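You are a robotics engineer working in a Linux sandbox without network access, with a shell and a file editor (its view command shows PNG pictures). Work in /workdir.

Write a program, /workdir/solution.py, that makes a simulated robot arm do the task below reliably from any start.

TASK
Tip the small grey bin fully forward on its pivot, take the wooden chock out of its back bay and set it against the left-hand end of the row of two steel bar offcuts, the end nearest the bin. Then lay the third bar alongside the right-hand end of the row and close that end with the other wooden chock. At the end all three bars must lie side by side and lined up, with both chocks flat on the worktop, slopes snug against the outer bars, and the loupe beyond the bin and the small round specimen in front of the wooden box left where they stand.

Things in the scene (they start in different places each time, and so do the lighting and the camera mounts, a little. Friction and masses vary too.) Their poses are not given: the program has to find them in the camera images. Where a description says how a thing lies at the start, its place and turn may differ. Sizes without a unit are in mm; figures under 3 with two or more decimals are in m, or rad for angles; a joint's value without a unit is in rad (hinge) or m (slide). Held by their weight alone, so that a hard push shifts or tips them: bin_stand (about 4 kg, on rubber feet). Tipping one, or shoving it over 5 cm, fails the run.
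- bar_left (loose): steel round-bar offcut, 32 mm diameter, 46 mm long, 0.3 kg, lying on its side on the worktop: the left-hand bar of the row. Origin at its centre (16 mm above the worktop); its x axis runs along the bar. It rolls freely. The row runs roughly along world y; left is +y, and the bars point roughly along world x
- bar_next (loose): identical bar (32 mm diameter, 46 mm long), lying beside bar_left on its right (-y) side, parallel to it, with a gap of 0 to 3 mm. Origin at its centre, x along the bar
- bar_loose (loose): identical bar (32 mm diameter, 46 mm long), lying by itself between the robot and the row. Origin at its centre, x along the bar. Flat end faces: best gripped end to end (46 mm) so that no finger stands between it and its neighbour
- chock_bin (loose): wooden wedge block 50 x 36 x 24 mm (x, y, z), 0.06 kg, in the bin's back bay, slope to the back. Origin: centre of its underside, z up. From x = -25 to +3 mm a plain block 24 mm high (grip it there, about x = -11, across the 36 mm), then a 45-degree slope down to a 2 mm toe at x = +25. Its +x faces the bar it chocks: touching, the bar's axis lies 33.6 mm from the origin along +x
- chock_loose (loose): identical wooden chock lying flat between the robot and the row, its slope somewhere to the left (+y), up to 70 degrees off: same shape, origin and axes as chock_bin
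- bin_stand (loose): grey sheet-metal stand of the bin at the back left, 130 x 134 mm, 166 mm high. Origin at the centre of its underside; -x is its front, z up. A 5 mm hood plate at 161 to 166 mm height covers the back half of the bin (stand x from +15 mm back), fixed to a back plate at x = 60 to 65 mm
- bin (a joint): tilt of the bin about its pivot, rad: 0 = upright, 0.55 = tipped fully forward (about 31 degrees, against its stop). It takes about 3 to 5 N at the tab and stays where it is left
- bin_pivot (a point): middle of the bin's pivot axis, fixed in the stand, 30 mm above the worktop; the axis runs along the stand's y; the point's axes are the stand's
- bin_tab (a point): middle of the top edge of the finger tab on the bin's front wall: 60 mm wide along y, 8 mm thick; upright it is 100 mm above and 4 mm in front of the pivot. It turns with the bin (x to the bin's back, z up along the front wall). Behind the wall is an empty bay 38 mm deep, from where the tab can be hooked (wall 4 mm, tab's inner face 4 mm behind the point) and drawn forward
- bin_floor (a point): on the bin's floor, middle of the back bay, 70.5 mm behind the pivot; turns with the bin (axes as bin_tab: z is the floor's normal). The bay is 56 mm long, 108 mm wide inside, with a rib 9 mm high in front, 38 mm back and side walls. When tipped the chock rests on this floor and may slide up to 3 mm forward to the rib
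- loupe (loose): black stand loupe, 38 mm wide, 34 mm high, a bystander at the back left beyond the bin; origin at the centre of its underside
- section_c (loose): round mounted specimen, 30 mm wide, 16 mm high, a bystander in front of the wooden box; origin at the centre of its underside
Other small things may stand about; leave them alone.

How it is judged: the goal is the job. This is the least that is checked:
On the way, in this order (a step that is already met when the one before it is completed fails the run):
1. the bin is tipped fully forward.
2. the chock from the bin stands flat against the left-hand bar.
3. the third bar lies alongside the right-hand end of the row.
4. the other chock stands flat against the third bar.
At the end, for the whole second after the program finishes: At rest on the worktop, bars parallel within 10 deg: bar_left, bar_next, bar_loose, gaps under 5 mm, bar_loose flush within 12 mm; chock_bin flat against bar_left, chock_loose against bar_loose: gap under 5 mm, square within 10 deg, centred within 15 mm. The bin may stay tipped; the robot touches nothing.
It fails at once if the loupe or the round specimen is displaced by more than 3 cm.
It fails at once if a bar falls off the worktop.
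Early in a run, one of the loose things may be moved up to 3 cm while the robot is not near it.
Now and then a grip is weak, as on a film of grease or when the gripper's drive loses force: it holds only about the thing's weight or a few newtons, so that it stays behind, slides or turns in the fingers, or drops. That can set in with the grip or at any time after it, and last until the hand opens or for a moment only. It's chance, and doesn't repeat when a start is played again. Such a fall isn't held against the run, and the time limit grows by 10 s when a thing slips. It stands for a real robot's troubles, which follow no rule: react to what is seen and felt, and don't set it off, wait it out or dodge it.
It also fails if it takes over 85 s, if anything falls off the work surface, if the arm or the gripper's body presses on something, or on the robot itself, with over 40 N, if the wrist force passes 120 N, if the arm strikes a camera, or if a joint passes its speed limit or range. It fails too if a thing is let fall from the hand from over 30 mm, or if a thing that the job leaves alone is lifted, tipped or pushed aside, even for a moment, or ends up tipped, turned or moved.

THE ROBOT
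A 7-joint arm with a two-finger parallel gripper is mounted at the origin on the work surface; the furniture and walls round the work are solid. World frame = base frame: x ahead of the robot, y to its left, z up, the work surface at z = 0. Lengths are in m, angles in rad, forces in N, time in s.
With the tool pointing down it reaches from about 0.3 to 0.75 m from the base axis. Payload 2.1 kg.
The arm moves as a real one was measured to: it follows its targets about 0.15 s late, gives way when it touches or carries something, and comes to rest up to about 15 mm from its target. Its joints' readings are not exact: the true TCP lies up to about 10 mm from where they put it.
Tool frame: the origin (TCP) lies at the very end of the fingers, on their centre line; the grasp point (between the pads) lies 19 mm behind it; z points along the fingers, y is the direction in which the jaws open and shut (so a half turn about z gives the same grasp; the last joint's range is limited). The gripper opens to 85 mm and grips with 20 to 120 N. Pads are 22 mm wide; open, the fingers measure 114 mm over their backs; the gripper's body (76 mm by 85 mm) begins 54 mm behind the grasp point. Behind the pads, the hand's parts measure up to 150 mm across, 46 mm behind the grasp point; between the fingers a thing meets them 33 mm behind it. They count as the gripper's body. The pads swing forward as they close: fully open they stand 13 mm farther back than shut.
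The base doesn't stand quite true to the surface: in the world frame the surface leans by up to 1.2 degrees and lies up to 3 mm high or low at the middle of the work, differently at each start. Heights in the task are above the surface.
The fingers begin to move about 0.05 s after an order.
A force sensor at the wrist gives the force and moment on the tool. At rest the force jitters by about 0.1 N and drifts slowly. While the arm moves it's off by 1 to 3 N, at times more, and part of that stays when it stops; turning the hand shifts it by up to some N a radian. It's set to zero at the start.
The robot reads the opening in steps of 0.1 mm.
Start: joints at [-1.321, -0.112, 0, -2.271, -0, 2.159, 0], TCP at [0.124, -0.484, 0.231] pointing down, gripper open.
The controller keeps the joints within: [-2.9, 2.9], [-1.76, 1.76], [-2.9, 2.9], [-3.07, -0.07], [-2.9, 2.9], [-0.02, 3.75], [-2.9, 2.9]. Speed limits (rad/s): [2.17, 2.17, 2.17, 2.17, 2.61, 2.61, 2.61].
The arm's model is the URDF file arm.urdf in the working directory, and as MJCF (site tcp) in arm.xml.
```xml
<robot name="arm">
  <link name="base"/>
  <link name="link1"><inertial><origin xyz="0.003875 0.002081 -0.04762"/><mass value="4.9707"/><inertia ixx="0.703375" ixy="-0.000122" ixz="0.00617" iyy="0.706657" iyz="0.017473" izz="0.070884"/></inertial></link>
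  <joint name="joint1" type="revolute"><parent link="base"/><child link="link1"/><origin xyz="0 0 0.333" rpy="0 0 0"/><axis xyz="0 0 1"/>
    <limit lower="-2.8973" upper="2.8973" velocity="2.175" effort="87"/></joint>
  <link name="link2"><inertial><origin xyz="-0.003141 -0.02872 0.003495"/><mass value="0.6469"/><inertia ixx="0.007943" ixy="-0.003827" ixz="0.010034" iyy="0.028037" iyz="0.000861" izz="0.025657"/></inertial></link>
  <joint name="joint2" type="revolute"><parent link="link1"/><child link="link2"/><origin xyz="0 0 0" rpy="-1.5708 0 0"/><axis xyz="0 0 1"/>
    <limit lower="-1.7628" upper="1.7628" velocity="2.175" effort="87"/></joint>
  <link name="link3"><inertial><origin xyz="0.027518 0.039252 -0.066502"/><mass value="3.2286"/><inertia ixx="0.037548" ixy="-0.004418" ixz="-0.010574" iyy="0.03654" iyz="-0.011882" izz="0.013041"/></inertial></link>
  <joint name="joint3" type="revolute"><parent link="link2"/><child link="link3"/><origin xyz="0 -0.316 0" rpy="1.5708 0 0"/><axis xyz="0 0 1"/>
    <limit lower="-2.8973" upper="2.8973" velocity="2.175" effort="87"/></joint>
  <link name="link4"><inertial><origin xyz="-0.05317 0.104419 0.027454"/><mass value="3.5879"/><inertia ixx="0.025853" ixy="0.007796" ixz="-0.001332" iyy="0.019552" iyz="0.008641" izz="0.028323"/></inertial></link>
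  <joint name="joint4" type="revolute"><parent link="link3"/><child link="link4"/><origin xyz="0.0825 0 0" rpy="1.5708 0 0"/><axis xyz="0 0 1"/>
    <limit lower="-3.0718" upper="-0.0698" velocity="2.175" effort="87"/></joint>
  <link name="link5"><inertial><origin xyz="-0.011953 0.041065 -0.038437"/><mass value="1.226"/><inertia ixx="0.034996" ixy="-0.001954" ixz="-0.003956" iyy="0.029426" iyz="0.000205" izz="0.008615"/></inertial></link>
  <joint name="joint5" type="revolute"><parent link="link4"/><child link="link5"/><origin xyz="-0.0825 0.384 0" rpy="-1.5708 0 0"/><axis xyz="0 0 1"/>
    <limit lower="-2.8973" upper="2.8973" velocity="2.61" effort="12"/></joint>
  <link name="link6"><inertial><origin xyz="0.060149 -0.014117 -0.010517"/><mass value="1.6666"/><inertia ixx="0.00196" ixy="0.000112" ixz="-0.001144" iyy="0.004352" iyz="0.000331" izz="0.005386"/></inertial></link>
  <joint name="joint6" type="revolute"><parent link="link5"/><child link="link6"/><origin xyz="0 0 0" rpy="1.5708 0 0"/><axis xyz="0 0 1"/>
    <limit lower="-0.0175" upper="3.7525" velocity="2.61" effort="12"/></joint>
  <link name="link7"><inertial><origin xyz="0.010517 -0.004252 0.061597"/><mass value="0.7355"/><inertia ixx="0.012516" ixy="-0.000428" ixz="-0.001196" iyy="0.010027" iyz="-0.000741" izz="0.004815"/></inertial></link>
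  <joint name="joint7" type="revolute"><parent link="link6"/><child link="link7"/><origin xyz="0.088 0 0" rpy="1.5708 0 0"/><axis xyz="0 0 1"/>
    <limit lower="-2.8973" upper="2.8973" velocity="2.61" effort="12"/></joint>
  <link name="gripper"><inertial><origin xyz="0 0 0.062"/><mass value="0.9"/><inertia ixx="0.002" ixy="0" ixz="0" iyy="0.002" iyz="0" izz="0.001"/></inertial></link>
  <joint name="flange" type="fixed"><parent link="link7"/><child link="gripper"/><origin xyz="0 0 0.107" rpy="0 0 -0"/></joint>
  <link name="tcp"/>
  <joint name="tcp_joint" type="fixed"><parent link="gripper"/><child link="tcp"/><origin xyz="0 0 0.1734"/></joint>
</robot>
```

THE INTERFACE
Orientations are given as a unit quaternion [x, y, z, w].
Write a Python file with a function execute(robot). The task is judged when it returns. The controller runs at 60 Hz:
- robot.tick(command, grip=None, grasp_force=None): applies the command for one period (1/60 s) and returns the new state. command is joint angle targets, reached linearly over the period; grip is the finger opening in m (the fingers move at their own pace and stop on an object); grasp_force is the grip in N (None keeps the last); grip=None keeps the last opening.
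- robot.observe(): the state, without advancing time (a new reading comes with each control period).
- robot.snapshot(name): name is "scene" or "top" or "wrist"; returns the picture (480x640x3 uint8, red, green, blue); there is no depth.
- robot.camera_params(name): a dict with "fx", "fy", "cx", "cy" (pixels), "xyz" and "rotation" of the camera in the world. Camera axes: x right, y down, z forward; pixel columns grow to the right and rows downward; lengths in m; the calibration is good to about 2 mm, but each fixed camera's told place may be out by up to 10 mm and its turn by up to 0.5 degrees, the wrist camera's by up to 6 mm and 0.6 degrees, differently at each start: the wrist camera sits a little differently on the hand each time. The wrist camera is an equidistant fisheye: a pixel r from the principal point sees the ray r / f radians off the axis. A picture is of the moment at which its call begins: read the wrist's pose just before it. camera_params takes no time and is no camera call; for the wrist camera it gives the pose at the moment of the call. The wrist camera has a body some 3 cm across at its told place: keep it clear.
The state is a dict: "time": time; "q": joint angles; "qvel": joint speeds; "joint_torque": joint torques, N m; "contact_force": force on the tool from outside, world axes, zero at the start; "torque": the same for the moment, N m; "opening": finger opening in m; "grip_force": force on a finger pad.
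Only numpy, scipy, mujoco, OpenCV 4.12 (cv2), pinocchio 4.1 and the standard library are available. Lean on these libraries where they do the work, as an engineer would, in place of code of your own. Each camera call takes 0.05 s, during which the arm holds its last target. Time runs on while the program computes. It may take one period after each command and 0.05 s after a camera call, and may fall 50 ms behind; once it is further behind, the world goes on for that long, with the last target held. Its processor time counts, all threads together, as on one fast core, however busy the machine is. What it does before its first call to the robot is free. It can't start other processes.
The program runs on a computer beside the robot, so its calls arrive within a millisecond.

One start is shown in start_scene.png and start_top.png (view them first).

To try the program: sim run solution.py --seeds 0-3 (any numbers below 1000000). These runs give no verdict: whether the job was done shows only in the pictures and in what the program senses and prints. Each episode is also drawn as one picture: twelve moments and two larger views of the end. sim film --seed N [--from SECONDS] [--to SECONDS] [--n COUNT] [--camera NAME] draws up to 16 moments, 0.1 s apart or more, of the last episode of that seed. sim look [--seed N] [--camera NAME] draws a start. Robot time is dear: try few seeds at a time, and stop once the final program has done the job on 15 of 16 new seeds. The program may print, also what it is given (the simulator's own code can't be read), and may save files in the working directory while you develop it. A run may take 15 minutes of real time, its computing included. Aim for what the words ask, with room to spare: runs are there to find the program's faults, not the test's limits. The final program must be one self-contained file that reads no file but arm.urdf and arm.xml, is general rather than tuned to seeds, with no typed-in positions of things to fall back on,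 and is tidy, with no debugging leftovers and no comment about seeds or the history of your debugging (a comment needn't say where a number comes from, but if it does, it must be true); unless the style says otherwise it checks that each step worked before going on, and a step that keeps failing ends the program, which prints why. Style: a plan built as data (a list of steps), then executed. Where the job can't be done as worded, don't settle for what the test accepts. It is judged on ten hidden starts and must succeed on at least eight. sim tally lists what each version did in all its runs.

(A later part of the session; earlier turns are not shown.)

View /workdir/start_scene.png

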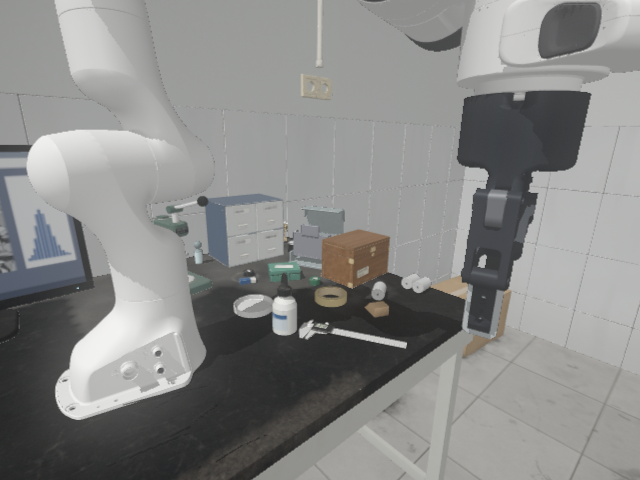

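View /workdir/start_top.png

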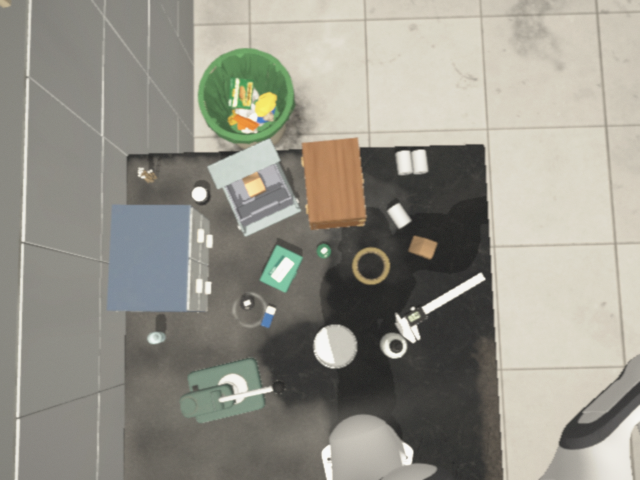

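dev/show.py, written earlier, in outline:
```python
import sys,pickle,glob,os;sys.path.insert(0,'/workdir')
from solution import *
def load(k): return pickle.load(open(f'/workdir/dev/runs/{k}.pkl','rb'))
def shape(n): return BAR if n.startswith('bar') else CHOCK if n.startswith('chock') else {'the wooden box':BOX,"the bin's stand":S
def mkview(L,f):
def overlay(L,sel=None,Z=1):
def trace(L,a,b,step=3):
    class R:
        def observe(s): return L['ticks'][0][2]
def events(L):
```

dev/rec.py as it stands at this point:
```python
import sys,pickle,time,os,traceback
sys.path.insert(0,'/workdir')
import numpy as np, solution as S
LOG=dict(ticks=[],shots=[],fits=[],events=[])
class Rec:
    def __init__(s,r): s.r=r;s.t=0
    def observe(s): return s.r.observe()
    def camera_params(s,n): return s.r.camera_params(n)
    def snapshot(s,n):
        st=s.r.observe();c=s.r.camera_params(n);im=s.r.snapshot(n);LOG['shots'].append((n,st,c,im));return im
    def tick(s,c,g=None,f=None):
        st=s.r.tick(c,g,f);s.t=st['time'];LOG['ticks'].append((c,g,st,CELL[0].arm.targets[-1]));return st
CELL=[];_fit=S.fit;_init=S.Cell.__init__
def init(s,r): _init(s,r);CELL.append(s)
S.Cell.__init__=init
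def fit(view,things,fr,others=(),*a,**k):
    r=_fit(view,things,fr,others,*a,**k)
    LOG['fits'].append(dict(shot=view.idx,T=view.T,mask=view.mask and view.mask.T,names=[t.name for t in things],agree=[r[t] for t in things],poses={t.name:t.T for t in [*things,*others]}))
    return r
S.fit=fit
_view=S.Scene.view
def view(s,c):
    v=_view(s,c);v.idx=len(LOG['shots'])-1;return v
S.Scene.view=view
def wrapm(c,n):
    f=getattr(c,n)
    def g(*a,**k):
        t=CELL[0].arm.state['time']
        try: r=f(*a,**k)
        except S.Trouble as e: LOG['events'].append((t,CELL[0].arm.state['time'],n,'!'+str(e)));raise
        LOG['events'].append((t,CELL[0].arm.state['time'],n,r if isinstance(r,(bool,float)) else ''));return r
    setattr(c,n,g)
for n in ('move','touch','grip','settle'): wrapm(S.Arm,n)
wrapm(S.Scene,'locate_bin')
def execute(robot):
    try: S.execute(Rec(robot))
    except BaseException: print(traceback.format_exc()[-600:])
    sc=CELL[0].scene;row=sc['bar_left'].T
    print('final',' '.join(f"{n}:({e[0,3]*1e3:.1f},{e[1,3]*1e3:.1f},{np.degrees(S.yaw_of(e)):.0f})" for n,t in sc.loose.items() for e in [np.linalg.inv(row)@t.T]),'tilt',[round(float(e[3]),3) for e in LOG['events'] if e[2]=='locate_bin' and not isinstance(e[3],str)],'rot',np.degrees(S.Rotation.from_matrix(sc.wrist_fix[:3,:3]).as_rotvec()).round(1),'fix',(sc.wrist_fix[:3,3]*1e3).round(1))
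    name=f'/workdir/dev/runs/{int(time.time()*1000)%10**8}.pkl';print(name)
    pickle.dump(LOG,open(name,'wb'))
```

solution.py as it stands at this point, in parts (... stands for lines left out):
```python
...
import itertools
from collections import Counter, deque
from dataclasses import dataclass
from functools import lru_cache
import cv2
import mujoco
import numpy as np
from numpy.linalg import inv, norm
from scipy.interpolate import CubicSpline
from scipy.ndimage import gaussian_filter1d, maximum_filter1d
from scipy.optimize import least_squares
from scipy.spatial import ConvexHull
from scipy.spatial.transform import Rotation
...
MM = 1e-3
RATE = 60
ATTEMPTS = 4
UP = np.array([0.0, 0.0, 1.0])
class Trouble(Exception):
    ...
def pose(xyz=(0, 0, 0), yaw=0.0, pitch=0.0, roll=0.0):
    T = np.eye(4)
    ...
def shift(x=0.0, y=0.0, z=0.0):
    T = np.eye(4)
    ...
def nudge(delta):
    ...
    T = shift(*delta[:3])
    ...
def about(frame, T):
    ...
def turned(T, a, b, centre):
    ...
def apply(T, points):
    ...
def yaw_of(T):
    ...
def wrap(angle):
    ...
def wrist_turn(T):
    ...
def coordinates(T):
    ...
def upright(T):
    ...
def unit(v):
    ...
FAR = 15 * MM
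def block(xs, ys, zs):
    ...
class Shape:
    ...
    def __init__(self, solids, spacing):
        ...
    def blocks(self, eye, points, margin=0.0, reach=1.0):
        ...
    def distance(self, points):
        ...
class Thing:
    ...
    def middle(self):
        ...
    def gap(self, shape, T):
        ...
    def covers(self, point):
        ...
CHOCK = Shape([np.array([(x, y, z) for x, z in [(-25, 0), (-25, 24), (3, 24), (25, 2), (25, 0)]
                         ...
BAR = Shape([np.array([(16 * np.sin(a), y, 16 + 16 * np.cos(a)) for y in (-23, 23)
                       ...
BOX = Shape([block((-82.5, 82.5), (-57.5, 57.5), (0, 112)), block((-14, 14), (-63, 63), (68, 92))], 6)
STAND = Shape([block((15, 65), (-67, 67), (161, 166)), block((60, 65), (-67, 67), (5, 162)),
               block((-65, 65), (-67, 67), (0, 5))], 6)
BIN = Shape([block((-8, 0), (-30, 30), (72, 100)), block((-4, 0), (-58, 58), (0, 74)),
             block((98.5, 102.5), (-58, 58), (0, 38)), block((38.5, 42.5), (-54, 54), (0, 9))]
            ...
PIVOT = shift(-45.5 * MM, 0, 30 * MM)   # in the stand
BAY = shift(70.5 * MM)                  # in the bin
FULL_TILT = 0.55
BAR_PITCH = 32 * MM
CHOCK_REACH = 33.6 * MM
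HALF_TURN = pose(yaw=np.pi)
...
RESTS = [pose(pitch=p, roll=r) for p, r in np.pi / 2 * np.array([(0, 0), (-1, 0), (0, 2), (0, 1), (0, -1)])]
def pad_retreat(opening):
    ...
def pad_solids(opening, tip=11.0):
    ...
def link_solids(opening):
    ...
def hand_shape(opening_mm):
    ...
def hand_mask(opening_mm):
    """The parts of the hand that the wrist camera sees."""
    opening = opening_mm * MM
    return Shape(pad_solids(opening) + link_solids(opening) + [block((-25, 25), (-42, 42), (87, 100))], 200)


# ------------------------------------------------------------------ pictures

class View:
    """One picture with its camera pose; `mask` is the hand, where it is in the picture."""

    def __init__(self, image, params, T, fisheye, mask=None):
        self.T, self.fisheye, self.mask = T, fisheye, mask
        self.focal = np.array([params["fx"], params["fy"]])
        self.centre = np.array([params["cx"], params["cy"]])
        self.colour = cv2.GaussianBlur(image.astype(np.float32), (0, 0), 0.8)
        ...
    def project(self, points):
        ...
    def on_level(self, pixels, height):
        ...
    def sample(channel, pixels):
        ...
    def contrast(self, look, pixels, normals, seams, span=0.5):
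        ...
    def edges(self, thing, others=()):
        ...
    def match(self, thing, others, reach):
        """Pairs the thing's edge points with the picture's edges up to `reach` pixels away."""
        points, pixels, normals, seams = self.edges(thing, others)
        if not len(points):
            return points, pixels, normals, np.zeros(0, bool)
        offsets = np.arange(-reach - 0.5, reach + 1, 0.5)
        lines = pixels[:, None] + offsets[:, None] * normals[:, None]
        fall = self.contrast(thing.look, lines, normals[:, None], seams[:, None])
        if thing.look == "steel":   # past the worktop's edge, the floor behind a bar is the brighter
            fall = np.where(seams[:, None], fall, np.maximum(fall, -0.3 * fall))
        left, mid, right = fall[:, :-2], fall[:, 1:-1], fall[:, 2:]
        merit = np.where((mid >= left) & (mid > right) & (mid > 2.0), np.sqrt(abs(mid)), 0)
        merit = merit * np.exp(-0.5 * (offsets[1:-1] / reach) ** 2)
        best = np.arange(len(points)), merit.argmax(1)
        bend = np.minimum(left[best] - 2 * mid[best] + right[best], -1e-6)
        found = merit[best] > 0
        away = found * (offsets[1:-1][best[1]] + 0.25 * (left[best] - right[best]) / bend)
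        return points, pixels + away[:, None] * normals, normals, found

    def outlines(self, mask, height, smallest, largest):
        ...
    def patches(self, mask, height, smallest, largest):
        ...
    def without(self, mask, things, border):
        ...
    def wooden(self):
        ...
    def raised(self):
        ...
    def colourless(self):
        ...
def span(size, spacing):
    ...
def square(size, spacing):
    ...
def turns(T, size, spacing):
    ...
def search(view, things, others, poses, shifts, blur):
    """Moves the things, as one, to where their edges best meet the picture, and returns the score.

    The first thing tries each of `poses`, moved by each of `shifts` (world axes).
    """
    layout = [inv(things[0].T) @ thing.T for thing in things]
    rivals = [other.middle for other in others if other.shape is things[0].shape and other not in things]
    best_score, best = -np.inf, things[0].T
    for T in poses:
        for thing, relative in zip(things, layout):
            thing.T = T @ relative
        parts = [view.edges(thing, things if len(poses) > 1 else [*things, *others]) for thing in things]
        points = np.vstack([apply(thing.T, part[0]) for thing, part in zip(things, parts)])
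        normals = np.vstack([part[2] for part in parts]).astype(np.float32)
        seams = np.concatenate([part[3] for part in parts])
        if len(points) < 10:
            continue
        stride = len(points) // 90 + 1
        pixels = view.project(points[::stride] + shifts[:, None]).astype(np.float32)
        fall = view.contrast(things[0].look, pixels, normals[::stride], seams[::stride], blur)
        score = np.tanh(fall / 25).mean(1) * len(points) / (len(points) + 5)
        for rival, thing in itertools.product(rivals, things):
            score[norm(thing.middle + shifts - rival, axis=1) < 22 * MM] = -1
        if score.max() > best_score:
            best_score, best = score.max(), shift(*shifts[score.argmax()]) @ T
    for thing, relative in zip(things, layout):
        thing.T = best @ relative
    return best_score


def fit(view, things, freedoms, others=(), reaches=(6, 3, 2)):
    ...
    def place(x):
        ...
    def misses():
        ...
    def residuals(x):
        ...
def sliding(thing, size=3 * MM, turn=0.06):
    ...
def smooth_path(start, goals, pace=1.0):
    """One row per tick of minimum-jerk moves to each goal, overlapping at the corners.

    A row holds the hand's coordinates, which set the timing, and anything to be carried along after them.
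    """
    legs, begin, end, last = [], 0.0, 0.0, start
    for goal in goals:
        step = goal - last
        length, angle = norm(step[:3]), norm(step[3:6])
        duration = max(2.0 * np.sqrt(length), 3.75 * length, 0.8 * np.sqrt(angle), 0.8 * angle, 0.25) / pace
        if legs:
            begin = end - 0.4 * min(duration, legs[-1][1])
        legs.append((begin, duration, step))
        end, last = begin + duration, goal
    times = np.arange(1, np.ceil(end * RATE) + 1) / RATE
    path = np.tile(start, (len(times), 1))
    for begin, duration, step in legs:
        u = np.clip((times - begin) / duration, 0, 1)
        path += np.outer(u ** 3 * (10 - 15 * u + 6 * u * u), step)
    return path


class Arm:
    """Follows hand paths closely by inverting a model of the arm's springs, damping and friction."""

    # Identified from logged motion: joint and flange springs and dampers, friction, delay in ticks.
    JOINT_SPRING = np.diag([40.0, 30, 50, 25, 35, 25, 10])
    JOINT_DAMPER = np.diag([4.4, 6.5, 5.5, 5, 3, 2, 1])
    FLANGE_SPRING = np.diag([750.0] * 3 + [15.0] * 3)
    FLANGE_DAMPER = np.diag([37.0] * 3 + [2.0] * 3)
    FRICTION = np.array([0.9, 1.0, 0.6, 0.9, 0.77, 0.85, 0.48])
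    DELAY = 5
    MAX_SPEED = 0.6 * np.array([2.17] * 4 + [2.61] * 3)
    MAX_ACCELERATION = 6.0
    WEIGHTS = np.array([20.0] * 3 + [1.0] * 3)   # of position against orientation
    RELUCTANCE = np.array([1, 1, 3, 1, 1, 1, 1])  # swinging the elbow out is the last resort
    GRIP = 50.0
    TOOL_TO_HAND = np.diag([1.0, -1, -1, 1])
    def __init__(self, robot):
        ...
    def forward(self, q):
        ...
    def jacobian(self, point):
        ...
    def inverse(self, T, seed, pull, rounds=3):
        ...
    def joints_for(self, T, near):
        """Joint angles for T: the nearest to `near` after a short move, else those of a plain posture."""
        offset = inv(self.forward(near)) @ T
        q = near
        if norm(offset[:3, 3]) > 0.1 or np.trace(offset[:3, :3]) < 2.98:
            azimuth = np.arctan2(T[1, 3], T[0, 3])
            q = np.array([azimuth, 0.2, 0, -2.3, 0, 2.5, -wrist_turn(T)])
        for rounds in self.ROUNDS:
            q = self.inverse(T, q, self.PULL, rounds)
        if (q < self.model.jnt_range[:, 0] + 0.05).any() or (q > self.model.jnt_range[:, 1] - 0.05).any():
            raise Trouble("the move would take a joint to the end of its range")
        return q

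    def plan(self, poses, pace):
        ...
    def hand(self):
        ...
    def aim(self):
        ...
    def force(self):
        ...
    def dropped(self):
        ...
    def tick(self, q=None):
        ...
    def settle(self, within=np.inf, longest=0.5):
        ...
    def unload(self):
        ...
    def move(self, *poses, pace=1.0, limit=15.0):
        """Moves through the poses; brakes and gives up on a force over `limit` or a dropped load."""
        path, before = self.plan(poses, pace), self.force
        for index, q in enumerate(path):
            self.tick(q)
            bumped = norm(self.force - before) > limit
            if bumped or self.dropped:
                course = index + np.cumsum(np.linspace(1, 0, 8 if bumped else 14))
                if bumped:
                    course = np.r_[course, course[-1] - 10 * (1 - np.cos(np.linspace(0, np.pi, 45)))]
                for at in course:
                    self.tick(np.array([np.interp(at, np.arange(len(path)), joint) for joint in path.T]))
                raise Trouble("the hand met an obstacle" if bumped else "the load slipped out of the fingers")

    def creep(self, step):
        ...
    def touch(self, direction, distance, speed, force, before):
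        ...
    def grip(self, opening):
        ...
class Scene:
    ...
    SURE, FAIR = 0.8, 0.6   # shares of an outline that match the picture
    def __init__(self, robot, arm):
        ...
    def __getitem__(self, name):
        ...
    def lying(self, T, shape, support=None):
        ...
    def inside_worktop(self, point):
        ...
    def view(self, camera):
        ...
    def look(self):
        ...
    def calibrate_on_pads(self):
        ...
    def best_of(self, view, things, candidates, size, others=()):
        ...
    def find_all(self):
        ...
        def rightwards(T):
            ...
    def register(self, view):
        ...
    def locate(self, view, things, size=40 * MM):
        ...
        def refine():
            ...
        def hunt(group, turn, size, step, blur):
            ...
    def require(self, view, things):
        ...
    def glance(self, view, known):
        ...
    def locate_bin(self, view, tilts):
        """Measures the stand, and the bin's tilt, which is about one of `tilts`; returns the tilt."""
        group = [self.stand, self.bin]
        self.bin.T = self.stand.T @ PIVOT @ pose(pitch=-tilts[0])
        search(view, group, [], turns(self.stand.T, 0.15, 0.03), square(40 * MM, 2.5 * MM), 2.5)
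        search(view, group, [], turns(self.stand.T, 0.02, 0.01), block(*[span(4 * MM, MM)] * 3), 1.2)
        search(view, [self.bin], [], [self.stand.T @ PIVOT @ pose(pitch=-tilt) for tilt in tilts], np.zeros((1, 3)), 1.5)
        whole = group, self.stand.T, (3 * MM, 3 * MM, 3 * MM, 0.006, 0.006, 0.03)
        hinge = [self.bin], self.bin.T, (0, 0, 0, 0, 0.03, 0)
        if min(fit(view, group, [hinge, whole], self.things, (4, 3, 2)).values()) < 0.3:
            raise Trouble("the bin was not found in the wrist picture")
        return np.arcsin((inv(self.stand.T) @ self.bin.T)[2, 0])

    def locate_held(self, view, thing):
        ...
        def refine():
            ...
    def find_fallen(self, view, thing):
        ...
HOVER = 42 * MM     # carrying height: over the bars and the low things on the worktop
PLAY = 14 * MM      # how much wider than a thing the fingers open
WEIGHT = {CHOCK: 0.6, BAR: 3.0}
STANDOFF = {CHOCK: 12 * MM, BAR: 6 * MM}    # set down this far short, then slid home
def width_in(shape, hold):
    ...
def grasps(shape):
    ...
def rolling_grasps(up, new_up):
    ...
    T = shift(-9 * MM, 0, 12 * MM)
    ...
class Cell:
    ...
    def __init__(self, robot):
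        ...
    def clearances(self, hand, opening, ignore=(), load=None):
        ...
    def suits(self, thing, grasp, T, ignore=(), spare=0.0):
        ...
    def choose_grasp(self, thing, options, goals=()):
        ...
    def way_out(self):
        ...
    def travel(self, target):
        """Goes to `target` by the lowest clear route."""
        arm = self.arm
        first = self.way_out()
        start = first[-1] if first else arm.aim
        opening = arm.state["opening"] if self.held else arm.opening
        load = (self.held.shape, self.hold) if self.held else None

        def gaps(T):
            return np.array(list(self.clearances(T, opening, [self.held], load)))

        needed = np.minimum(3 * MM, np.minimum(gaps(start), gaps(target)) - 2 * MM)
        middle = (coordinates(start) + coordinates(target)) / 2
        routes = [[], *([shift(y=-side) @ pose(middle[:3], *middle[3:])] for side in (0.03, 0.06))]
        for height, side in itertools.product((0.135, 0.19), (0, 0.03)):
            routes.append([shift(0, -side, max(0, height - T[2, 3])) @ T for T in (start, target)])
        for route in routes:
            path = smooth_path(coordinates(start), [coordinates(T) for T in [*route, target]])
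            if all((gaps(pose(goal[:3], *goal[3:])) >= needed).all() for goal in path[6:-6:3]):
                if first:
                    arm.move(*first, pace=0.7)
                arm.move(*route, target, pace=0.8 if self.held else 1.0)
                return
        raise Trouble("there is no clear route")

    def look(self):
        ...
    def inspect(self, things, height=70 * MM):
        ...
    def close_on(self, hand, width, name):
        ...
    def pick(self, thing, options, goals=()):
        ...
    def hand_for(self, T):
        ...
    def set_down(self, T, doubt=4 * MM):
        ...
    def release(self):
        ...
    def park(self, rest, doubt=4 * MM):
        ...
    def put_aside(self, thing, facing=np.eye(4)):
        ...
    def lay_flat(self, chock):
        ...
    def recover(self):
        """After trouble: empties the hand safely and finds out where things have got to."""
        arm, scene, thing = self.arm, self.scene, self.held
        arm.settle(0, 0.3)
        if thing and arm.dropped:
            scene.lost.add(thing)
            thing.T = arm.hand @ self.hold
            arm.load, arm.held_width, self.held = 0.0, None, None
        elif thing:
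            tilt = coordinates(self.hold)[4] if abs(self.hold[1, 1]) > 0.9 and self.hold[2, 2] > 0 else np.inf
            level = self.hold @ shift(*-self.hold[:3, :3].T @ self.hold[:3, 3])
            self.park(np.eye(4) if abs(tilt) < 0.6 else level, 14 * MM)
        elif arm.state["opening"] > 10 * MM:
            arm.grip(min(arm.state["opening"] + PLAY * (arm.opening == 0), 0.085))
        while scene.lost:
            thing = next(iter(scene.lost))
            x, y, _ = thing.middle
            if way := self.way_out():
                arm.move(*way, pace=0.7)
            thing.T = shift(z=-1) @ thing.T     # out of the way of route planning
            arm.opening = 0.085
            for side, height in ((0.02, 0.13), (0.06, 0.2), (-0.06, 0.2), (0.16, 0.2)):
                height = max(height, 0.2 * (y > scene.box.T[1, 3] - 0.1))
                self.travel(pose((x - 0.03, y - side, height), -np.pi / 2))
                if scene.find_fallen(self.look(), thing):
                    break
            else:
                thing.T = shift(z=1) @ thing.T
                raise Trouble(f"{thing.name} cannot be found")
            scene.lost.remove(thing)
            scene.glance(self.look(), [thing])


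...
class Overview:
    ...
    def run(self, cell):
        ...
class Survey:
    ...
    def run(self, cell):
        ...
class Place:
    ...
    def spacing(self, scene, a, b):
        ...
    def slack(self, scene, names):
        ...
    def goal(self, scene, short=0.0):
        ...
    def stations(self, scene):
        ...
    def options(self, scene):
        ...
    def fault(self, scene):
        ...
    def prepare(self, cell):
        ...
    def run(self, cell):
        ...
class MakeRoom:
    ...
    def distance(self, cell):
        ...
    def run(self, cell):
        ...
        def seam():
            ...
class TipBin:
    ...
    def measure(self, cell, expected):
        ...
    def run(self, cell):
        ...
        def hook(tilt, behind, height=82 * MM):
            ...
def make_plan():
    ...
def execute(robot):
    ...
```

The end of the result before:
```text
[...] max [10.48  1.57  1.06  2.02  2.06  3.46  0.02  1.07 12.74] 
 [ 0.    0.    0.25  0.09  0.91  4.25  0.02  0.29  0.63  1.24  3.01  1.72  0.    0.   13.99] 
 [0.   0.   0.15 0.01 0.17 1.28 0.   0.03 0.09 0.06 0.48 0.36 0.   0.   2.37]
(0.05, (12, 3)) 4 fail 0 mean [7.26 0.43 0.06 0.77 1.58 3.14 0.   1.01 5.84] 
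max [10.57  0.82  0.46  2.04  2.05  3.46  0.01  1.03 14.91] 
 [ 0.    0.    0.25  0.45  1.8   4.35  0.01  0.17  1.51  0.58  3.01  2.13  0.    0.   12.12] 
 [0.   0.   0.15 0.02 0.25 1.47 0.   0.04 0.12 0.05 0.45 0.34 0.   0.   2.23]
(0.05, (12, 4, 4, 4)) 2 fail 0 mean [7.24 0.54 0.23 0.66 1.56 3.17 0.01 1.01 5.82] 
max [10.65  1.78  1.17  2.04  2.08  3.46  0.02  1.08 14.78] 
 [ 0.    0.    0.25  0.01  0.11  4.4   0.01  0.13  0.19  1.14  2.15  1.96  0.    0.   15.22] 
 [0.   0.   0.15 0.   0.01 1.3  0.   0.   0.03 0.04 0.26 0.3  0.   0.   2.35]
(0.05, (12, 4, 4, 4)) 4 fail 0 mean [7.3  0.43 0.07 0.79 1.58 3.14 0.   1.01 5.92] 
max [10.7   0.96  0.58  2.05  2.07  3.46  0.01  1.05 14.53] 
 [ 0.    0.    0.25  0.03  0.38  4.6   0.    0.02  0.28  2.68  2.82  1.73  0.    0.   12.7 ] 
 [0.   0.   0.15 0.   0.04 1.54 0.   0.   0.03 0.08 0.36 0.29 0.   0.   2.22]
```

```bash
cd /workdir; python3 - <<'E'
s=open('solution.py').read()
def rep(a,b):
    global s
    assert s.count(a)==1,(s.count(a),a)
    s=s.replace(a,b)
rep("in self.ROUNDS:","in (12, 4, 4, 4):");rep("self.PULL","0.05");rep("[1, 1, 3, 1, 1, 1, 1]","[1, 1, 4, 1, 1, 1, 1]")
rep('''        """Moves through the poses; brakes and gives up on a force over `limit` or a dropped load."""
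        path, before = self.plan(poses, pace), self.force
''','''        self.follow(self.plan(poses, pace), limit)

    def follow(self, path, limit=15.0):
        """Follows joint targets; brakes and gives up on a force over `limit` or a dropped load."""
        before = self.force
''')
rep('''        first = self.way_out()
        start = first[-1] if first else arm.aim
''','''        if way := self.way_out():
            arm.move(*way, pace=0.7)
        start = arm.aim
''')
a=s.index("            path = smooth_path(coordinates(start)");b=s.index('        raise Trouble("there is no clear route")')
s=s[:a]+'''            path = arm.plan([*route, target], 0.8 if self.held else 1.0)
            if all((gaps(arm.forward(q)) >= needed).all() for q in path[6:-6:3]):
                arm.follow(path)
                return
'''+s[b:]
open('solution.py','w').write(s)
s=open('dev/rec.py').read()
s=s.replace("('move','touch'","('follow','touch'")
open('dev/rec.py','w').write(s)
E
sim run dev/rec.py --seeds 3,10,45
```

```text
seed 3: ran (57.58 s, 1.86 s of it while the program computed)
  peaks (forces smoothed over 0.04 s; joint_speed as a share of its limit): {'wrist_N': 12.67, 'joint_speed': 0.61}
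  printed:
    12.2 s, trying to tip the bin: the bin was not found in the wrist picture
    Done after 56.1 s.
    final bar_left:(0.0,0.0,-0) bar_next:(31.9,-2.1,-1) bar_loose:(64.1,-3.3,-1) chock_bin:(-33.4,0.1,0) chock_loose:(98.1,-3.0,-180) tilt [0.012, 0.565, 0.559] rot [-0.   1.5 -0.1] fix [-0.2 -0.3 -2.1]
    /workdir/dev/runs/19942978.pkl
seed 10: ran (72.2 s, 1.93 s of it while the program computed)
  peaks (forces smoothed over 0.04 s; joint_speed as a share of its limit): {'wrist_N': 12.36, 'joint_speed': 0.62}
  printed:
    12.1 s, trying to tip the bin: the bin was not found in the wrist picture
    13.1 s, trying to tip the bin: the bin was not found in the wrist picture
    54.9 s, trying to close the row with the other chock: the load slipped out of the fingers
    Done after 70.8 s.
    final bar_left:(-0.0,0.0,-0) bar_next:(32.7,-0.3,-0) bar_loose:(64.8,-0.2,-0) chock_bin:(-34.0,1.4,0) chock_loose:(98.7,-0.0,180) tilt [0.016, 0.531, 0.528] rot [-0.2  1.2 -0.2] fix [-3.8  3.7  3.3]
    /workdir/dev/runs/20046176.pkl
seed 45: ran (55.05 s, 1.15 s of it while the program computed)
  peaks (forces smoothed over 0.04 s; joint_speed as a share of its limit): {'wrist_N': 12.31, 'joint_speed': 0.6}
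  printed:
    the row is slid 50 mm to the right
    Done after 53.6 s.
    final bar_left:(-0.0,0.0,-0) bar_next:(31.8,-0.3,0) bar_loose:(64.1,-0.7,0) chock_bin:(-34.1,0.7,-0) chock_loose:(97.7,-0.7,-180) tilt [0.009, 0.54] rot [-0.7  1.3  0.2] fix [-3.7 -0.1  2.1]
    /workdir/dev/runs/19940911.pkl
seed 3 drawn, picture: /workdir/pics/film_10_3.png
seed 10 drawn, picture: /workdir/pics/film_10_10.png
seed 45 drawn, picture: /workdir/pics/film_10_45.png
3 run
```

```bash
cd /workdir; python3 dev/show.py 20046176 e | awk -F- '$1>46'; python3 - <<'E'
import sys;sys.path.insert(0,'/workdir/dev')
from show import *
out=[]
for k in (19942978,20046176):
    L=load(k);sel=sorted({f['shot'] for f in L['fits'] if 'the bin' in f['names']})
    for i in sel[:3]: overlay(L,[i],2);out.append(cv2.imread('dev/a.png')[200:960,350:990])
    print([(f['shot'],np.round(f['agree'],2).tolist(),f['poses']["the bin's stand"][:3,3]*1e3) for f in L['fits'] if 'the bin' in f['names']])
cv2.imwrite('dev/b.png',np.vstack([np.hstack(out[:3]),np.hstack(out[3:])]))
overlay(L,list(range(len(L['shots'])-9,len(L['shots']))),1)
E
```

View /workdir/dev/b.png

View /workdir/dev/a.png

```text
46.58-46.73 settle  F [ 0.7 -0.3 -3.2] max dF 1.5 gf 52
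46.73-48.73 follow  F [ 0.  -1.  -2.1] max dF 2.2 gf 52
48.73-48.88 settle  F [ 0.  -0.8 -2. ] max dF 0.2 gf 52
48.88-49.13 grip 0.060066 F [0.  0.2 0.3] max dF 2.9 gf 0
49.13-49.72 follow  F [0.2 0.1 1.1] max dF 2.2 gf 0
49.72-50.10 follow  F [-0.2  1.1  2.4] max dF 3.3 gf 0
50.10-50.25 settle  F [-0.1  0.  -0.3] max dF 3.0 gf 0
50.25-52.04 follow  F [ 0.1  0.  -0.3] max dF 3.3 gf 0
52.04-52.19 settle  F [ 0.1 -0.5  0.6] max dF 1.5 gf 0
52.19-52.64 follow  F [ 1.4  3.9 -0.3] max dF 4.6 gf 0
52.64-52.88 settle  F [-0.6 -1.7  0.2] max dF 6.0 gf 0
52.88-53.89 follow  F [-0.4 -0.4 -0.3] max dF 3.3 gf 0
53.89-54.04 settle  F [-0.1 -0.6  0.2] max dF 0.7 gf 0
54.04-54.27 grip 0.034932000000000005 F [ 0.9 -0.2  0.8] max dF 10.6 gf 50
54.27-54.94 follow !the load slipped out of the fingers F [ 0.4 -0.2  0.7] max dF 3.1 gf 0
54.94-55.24 settle  F [ 0.  -0.7  0.1] max dF 1.2 gf 0
55.24-56.69 follow  F [-0.2  0.2  0.3] max dF 3.2 gf 0
56.69-56.84 settle  F [-0.2  0.1  0.1] max dF 0.5 gf 0
56.84-57.31 settle  F [-0.1 -0.   0. ] max dF 0.3 gf 0
57.31-59.01 follow  F [ 0.7 -0.4 -0.7] max dF 2.8 gf 0
59.01-59.16 settle  F [-0.  -0.3  0.2] max dF 1.7 gf 0
59.16-59.84 follow  F [ 0.8  0.1 -1. ] max dF 3.0 gf 0
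59.84-59.99 settle  F [-0.2 -0.3  0.3] max dF 2.4 gf 0
59.99-61.01 follow  F [-0.9 -0.9 -0.1] max dF 2.0 gf 0
61.01-61.16 settle  F [ 0.  -0.2  0.5] max dF 1.4 gf 0
61.16-61.39 grip 0.03479 F [ 0.6 -0.5  1.3] max dF 11.5 gf 50
61.39-62.02 follow  F [ 0.1 -0.3  0.9] max dF 5.3 gf 50
62.02-63.36 follow  F [-0.9 -0.2 -0.3] max dF 4.8 gf 50
63.36-63.51 settle  F [ 0.4  0.1 -0.4] max dF 1.3 gf 50
63.51-63.98 follow  F [-0.5 -0.1 -0.7] max dF 1.0 gf 50
63.98-64.92 follow  F [ 0.3  0.2 -0.6] max dF 2.2 gf 50
64.92-65.07 settle  F [ 0.2  0.2 -0.2] max dF 0.8 gf 50
65.07-65.98 touch True F [ 0.4 -0.5  0.1] max dF 4.0 gf 50
65.98-66.13 settle  F [ 0.4 -0.1 -0.2] max dF 1.4 gf 50
66.13-68.13 follow  F [-0.4 -1.9  1.1] max dF 2.4 gf 51
68.13-68.73 settle  F [-0.1 -2.1  0.9] max dF 0.6 gf 51
68.73-68.98 grip 0.049984 F [0.3 0.5 0. ] max dF 2.9 gf 0
68.98-69.52 follow  F [-0.4  0.2  1.2] max dF 2.4 gf 0
69.52-70.35 follow  F [-0.4  0.3  0.9] max dF 4.0 gf 0
70.35-70.78 settle  F [-0.1 -0.1  0.2] max dF 1.2 gf 0
[(6, [0.43, 0.49], array([521.5, 205.5,   0.8])), (7, [0.21, 0.58], array([523.6, 206.7,   1.6])), (8, [0.36, 0.6], array([523.5, 206.5,   1.6])), (9, [0.33, 0.58], array([523.3, 206.5,   1.8]))]
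[(6, [0.82, 0.7], array([526.3, 211.5,   3.2])), (7, [0.0, 0.68], array([528. , 212.3,   4.2])), (8, [0.12, 0.68], array([528. , 212.4,   3.9])), (9, [0.65, 0.67], array([528. , 212.4,   4.1])), (10, [0.7, 0.69], array([528.5, 212.6,   4.5]))]
```

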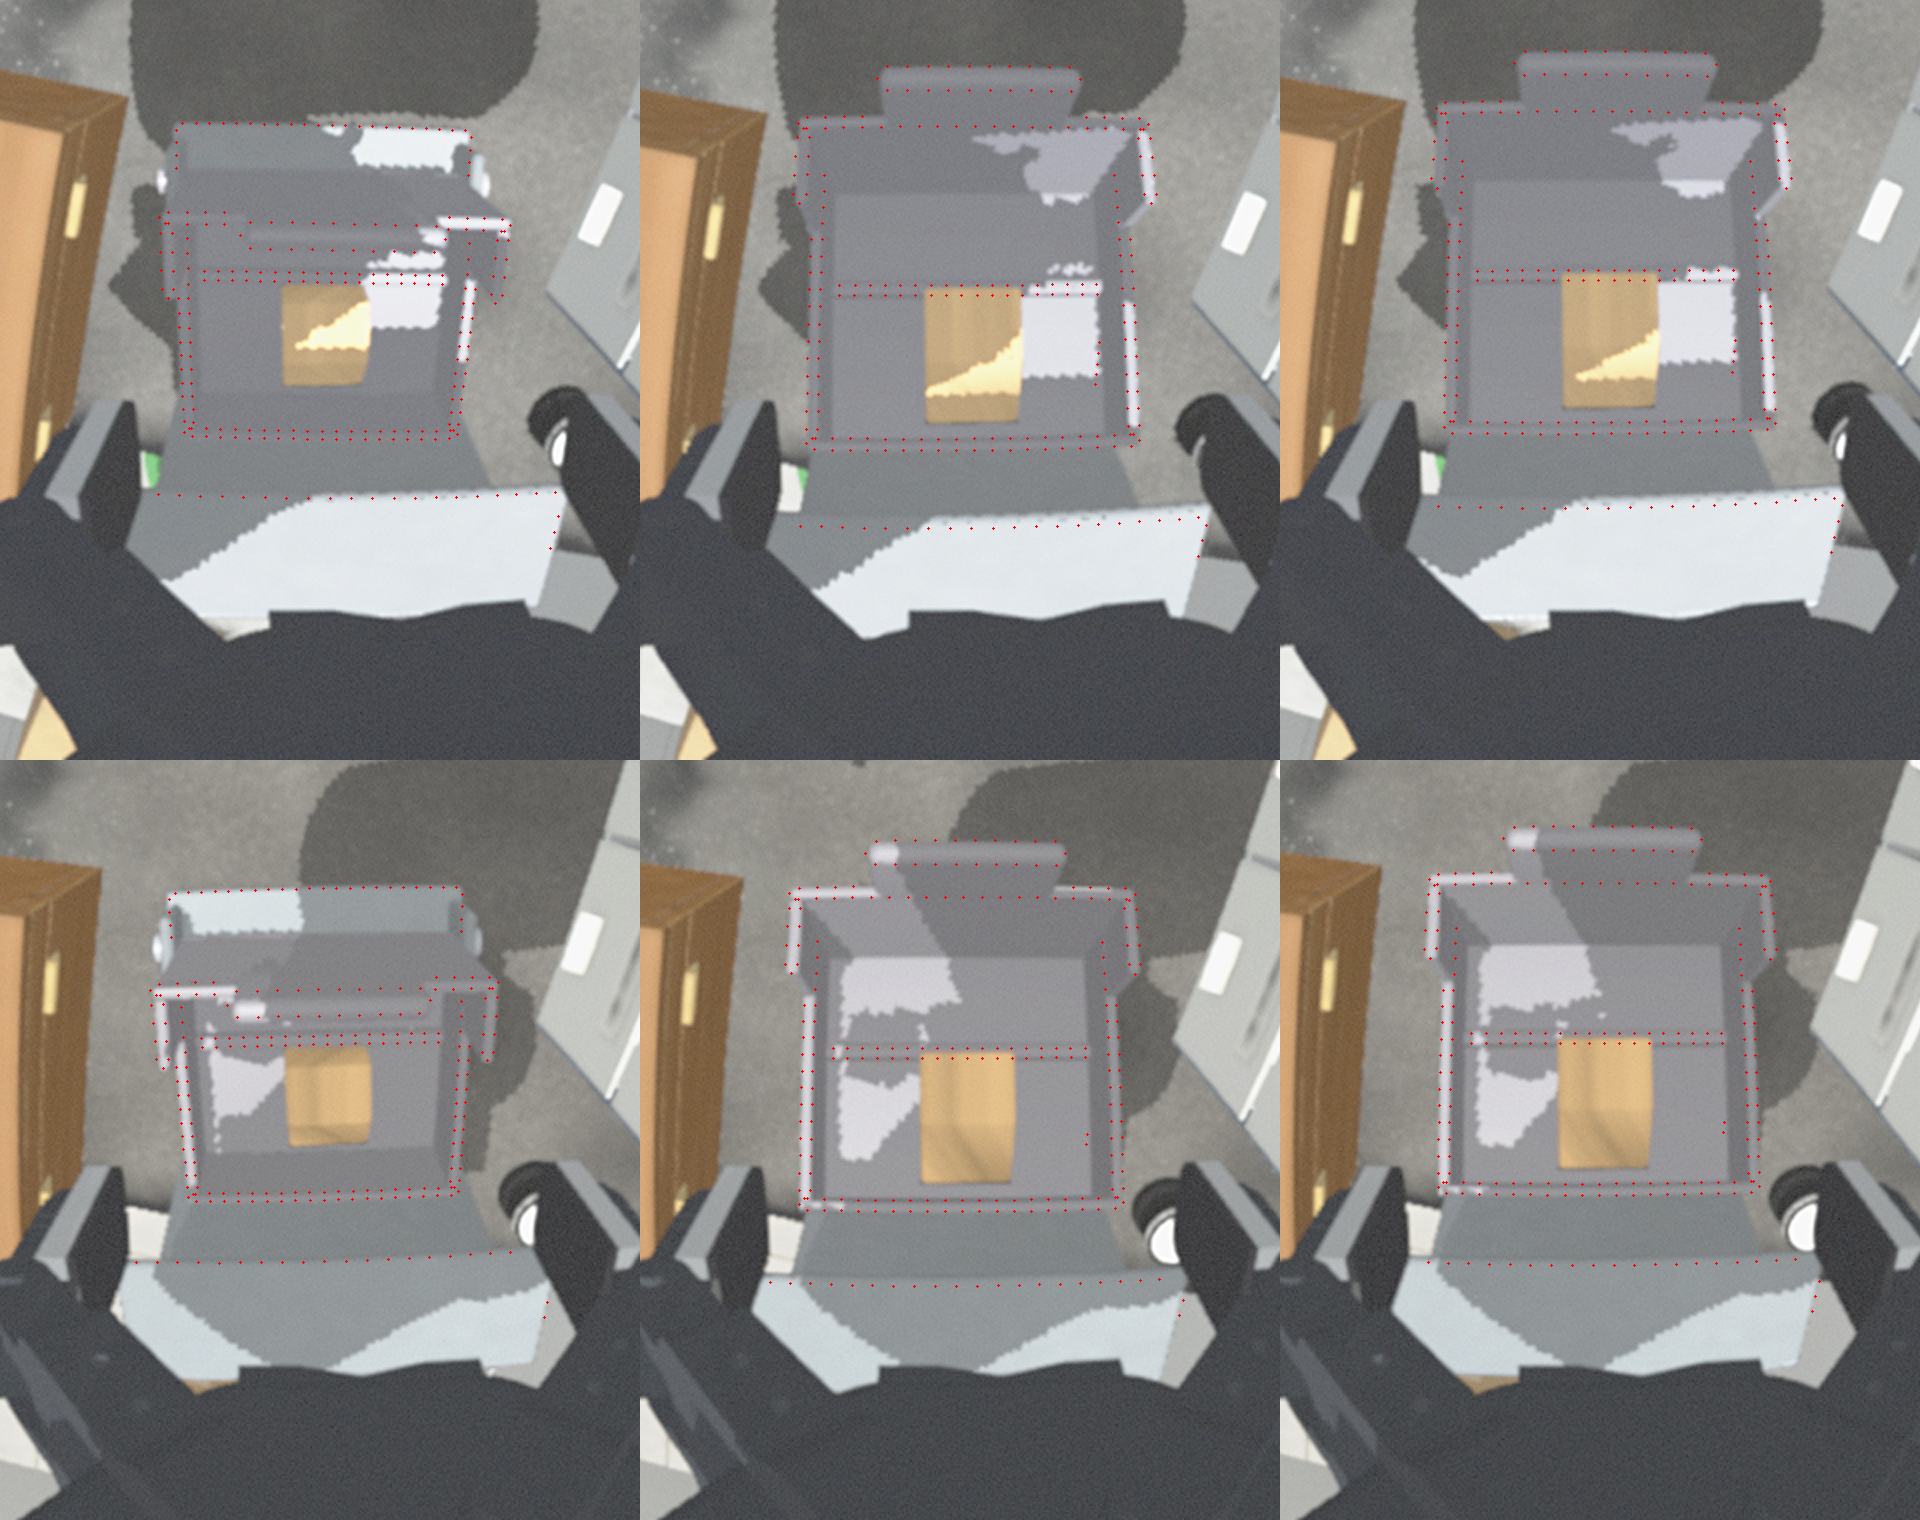

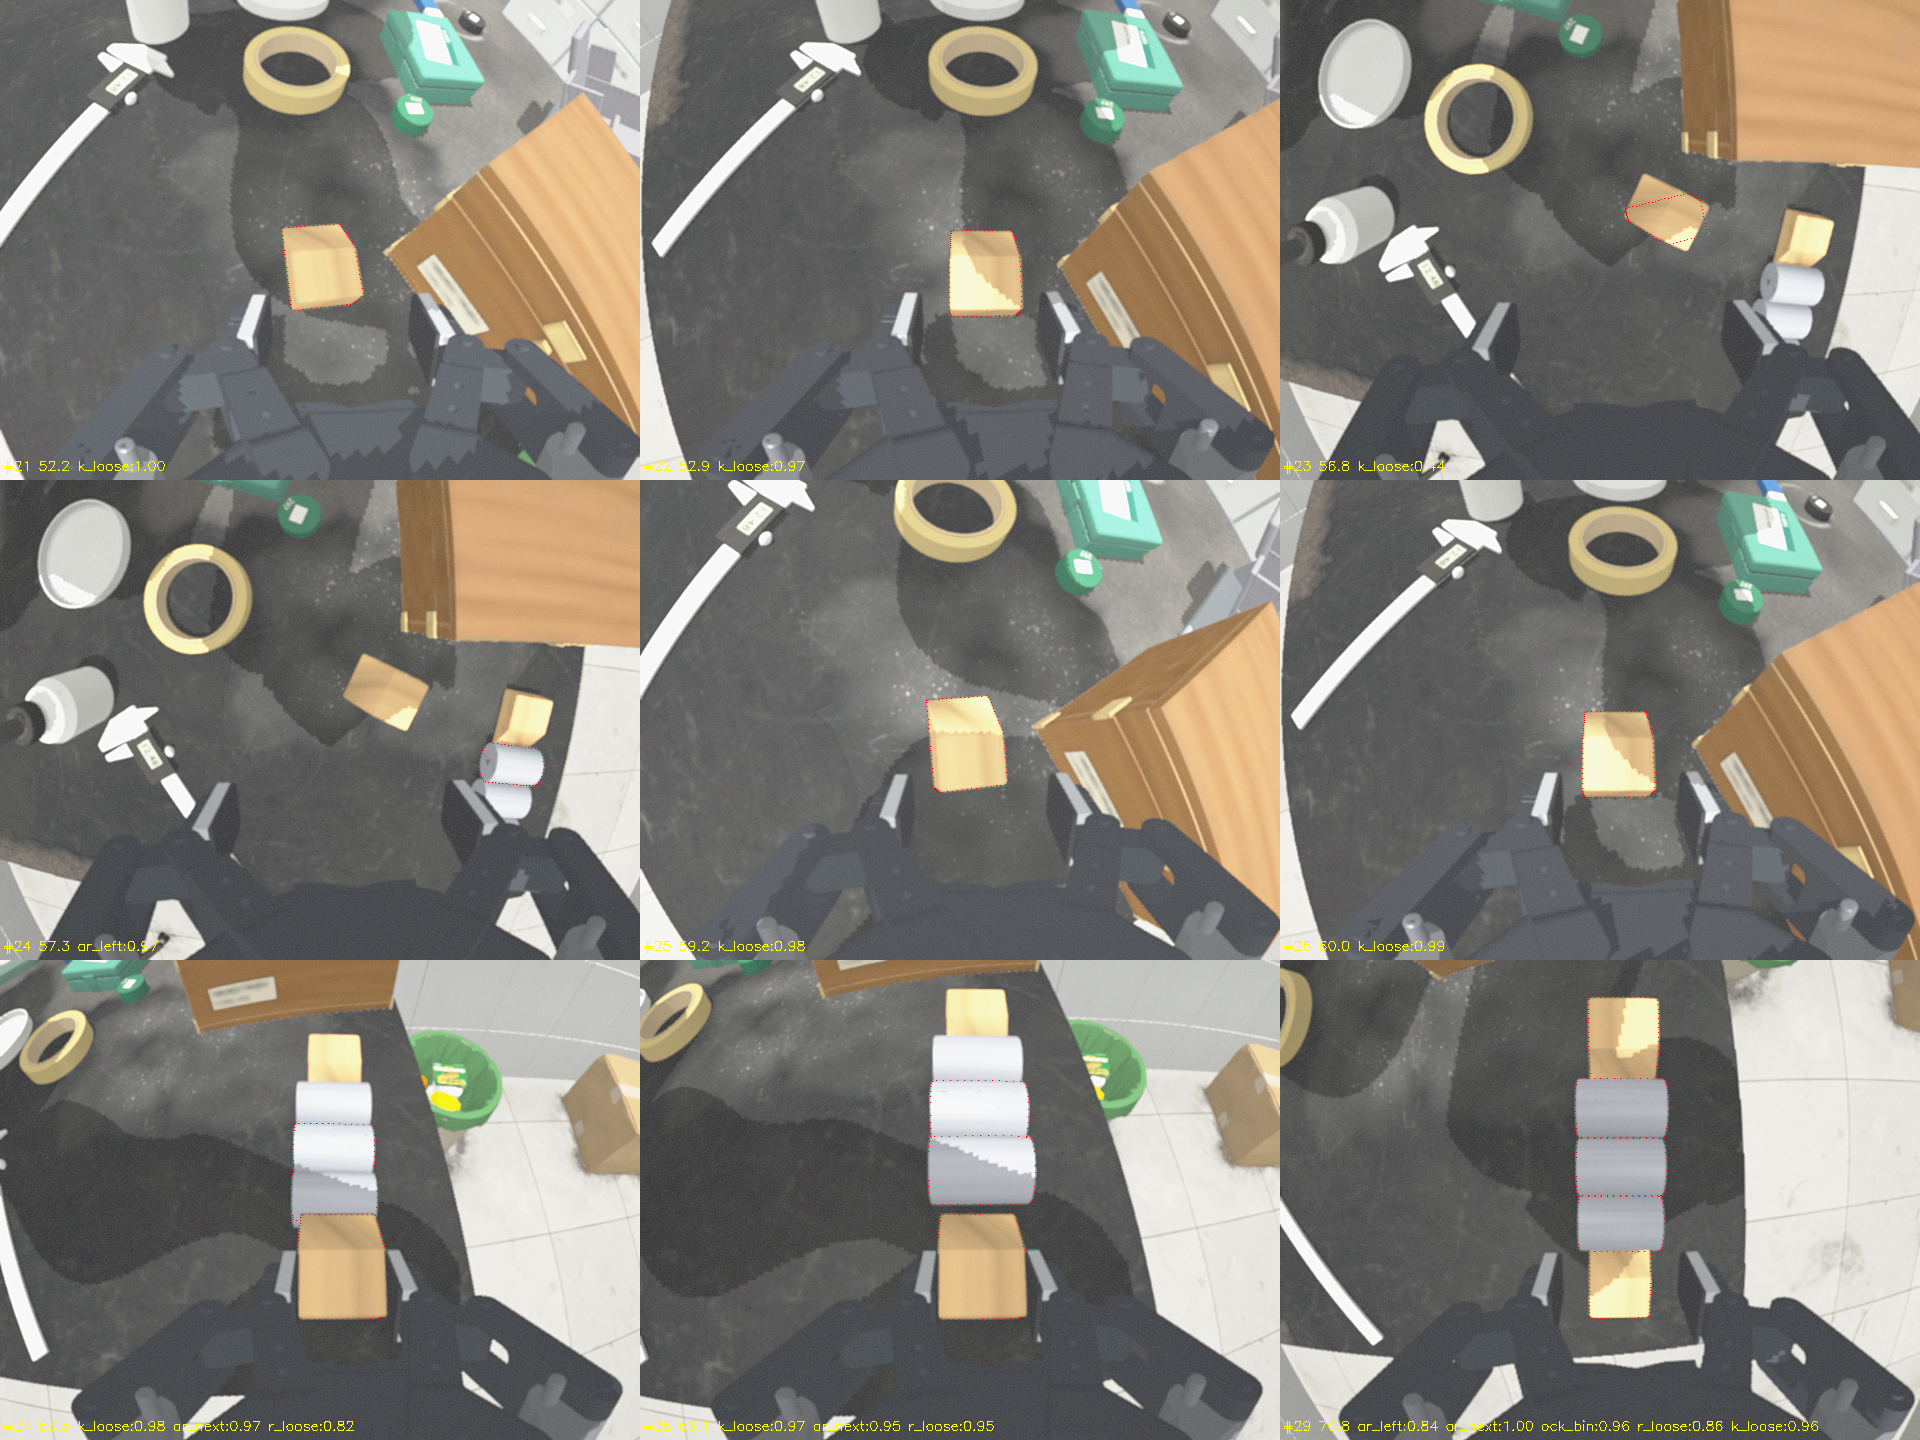

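```bash
cd /workdir; python3 - <<'E'
s=open('solution.py').read()
def rep(a,b):
    global s
    assert s.count(a)==1,(s.count(a),a)
    s=s.replace(a,b)
rep("if min(fit(view, group, [hinge, whole], self.things, (4, 3, 2)).values()) < 0.3:","if fit(view, group, [hinge, whole], self.things, (4, 3, 2))[self.bin] < 0.33:")
rep("np.tanh(fall / 25)","np.tanh(fall / STRONG_EDGE[things[0].look])")
rep("(mid > 2.0)","(mid > STRONG_EDGE[thing.look] / 10)")
rep("class View:\n",'''STRONG_EDGE = {"sheet": 10, "black": 25, "steel": 25, "wood": 25, "pale wood": 30}  # in grey levels


class View:
''')
open('solution.py','w').write(s)
E
cat > dev/t9.py <<'E'
import sys;sys.path.insert(0,'/workdir/dev')
from show import *
rng=np.random.default_rng(0)
for p in sorted(glob.glob('dev/runs/*.pkl')):
    L=pickle.load(open(p,'rb'))
    for f in [f for f in L['fits'] if 'the bin' in f['names'] and f['shot']>1][:2]:
        v=mkview(L,f);out=[]
        st=f['poses']["the bin's stand"];t0=np.arcsin((inv(st)@f['poses']['the bin'])[2,0])
        for k in range(8):
            sc=Scene(None,None)
            for t in sc.things: t.T=f['poses'].get(t.name,t.T)
            sc.stand.T=st@pose((*rng.uniform(-.028,.028,2),rng.uniform(-.003,.003)),rng.uniform(-.12,.12))
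            try: tl=sc.locate_bin(v,[.55*(t0>.3),*np.arange(0,.59,.02)])
            except Trouble: tl=-9
            ag=fit(v,[sc.bin],[sliding(sc.bin,1e-6,1e-6)],sc.things,(2,))[sc.bin]
            out.append(f"{norm((sc.stand.T-st)[:3,3])*1e3:.0f}/{tl:.2f}/{ag:.2f}")
        print(p[-12:],f['shot'],*out)
E
OMP_NUM_THREADS=1 python3 dev/t9.py; OMP_NUM_THREADS=1 python3 dev/t6.py | grep -E "None|not"
cat > dev/inj1.py <<'E'
# test harness only: jerks the fingers open once to imitate a drop
import sys;sys.path.insert(0,'/workdir/dev')
import rec,numpy as np
done={}
_t=rec.Rec.tick
def tick(s,c,g=None,f=None):
    cell=rec.CELL[0];h=cell.held
    if h and done.get(h.name,0)<7:
        p=cell.arm.hand[:3,3]
        go={'chock_bin':abs(p[1]-cell.scene.box.T[1,3])<.03,'bar_loose':p[2]>.035 and p[0]>.5}.get(h.name,False)
        if go or h.name in done: done[h.name]=done.get(h.name,0)+1;g=.07
    return _t(s,c,g,f)
rec.Rec.tick=tick
execute=rec.execute
E
sim run dev/inj1.py --seeds 5
```

```text
18114539.pkl 5 1/-0.00/0.67 1/-0.01/0.67 1/-0.00/0.67 1/-0.00/0.67 1/-0.00/0.67 1/-0.00/0.67 1/-0.00/0.69 1/-0.00/0.68
18114539.pkl 6 7/0.56/0.59 6/0.55/0.55 6/0.55/0.54 7/0.58/0.56 7/0.56/0.57 6/0.54/0.57 8/0.58/0.55 7/0.58/0.56
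19094670.pkl 6 1/-0.01/0.83 1/-0.01/0.83 1/-0.01/0.83 1/-0.01/0.83 1/-0.01/0.84 1/-0.01/0.83 1/-0.01/0.83 1/-0.01/0.83
19094670.pkl 7 1/0.52/0.68 1/0.53/0.67 1/0.53/0.67 1/0.53/0.68 1/0.52/0.68 1/0.53/0.68 1/0.53/0.67 1/0.53/0.67
19161031.pkl 8 0/0.02/0.70 1/-0.01/0.70 1/-0.01/0.71 1/-0.01/0.71 1/0.02/0.70 1/0.02/0.70 0/0.02/0.70 0/0.02/0.70
19161031.pkl 9 1/0.53/0.63 1/0.52/0.62 1/0.52/0.62 1/0.52/0.62 1/0.52/0.62 1/0.52/0.62 1/0.52/0.62 1/0.52/0.62
19940911.pkl 8 0/0.01/0.82 0/0.01/0.81 1/0.01/0.83 0/0.01/0.82 0/0.01/0.82 0/0.01/0.82 0/0.01/0.81 0/0.01/0.82
19940911.pkl 9 1/0.54/0.72 0/0.54/0.72 1/0.54/0.72 1/0.54/0.72 1/0.54/0.73 1/0.54/0.73 1/0.54/0.72 0/0.54/0.72
19942978.pkl 6 2/0.01/0.63 1/0.03/0.63 1/0.03/0.61 1/0.02/0.65 1/0.03/0.60 2/0.01/0.64 2/0.01/0.63 1/0.02/0.62
19942978.pkl 7 1/0.56/0.57 1/0.56/0.56 1/0.56/0.54 37/-9.00/0.27 0/0.56/0.56 1/0.56/0.57 0/0.56/0.57 0/0.56/0.58
20046176.pkl 6 0/0.01/0.76 0/0.01/0.78 0/0.01/0.76 1/-0.00/0.74 0/0.01/0.78 0/0.01/0.76 1/0.01/0.76 1/-0.00/0.75
20046176.pkl 7 0/0.55/0.70 0/0.55/0.70 0/0.55/0.68 0/0.55/0.70 0/0.55/0.69 0/0.55/0.69 0/0.55/0.69 0/0.55/0.69
25 D 148 heel -5 shift 0 [None, None, (0, 0)] 0.78 0.05
39 D 53 heel 101 shift 45 [(6, 0), None, (-34, 12)] 1.26 0.15
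seed 5: ran (27.07 s, 2.05 s of it while the program computed)
  peaks (forces smoothed over 0.04 s; joint_speed as a share of its limit): {'wrist_N': 12.33, 'joint_speed': 0.61}
  printed:
    17.8 s, trying to set the bin's chock against the left-hand bar: the load slipped out of the fingers
    24.6 s, trying to set the bin's chock against the left-hand bar: there is no room to grasp chock_bin
    chock_bin is put aside first
    25.1 s, trying to set the bin's chock against the left-hand bar: there is no room to grasp chock_bin
    chock_bin is put aside first
    25.7 s, trying to set the bin's chock against the left-hand bar: there is no room to grasp chock_bin
    Stopped: could not set the bin's chock against the left-hand bar in 4 attempts.
    final bar_left:(-0.0,0.0,0) bar_next:(34.7,-1.8,-1) bar_loose:(136.2,-58.0,-33) chock_bin:(-110.1,-47.9,45) chock_loose:(-8.2,-122.6,121) tilt [0.021, 0.523] rot [-0.5  1.2  0.3] fix [ 3.9 -1.6  2.5]
    /workdir/dev/runs/20353598.pkl
seed 5 drawn, picture: /workdir/pics/film_11_5.png
1 run
```

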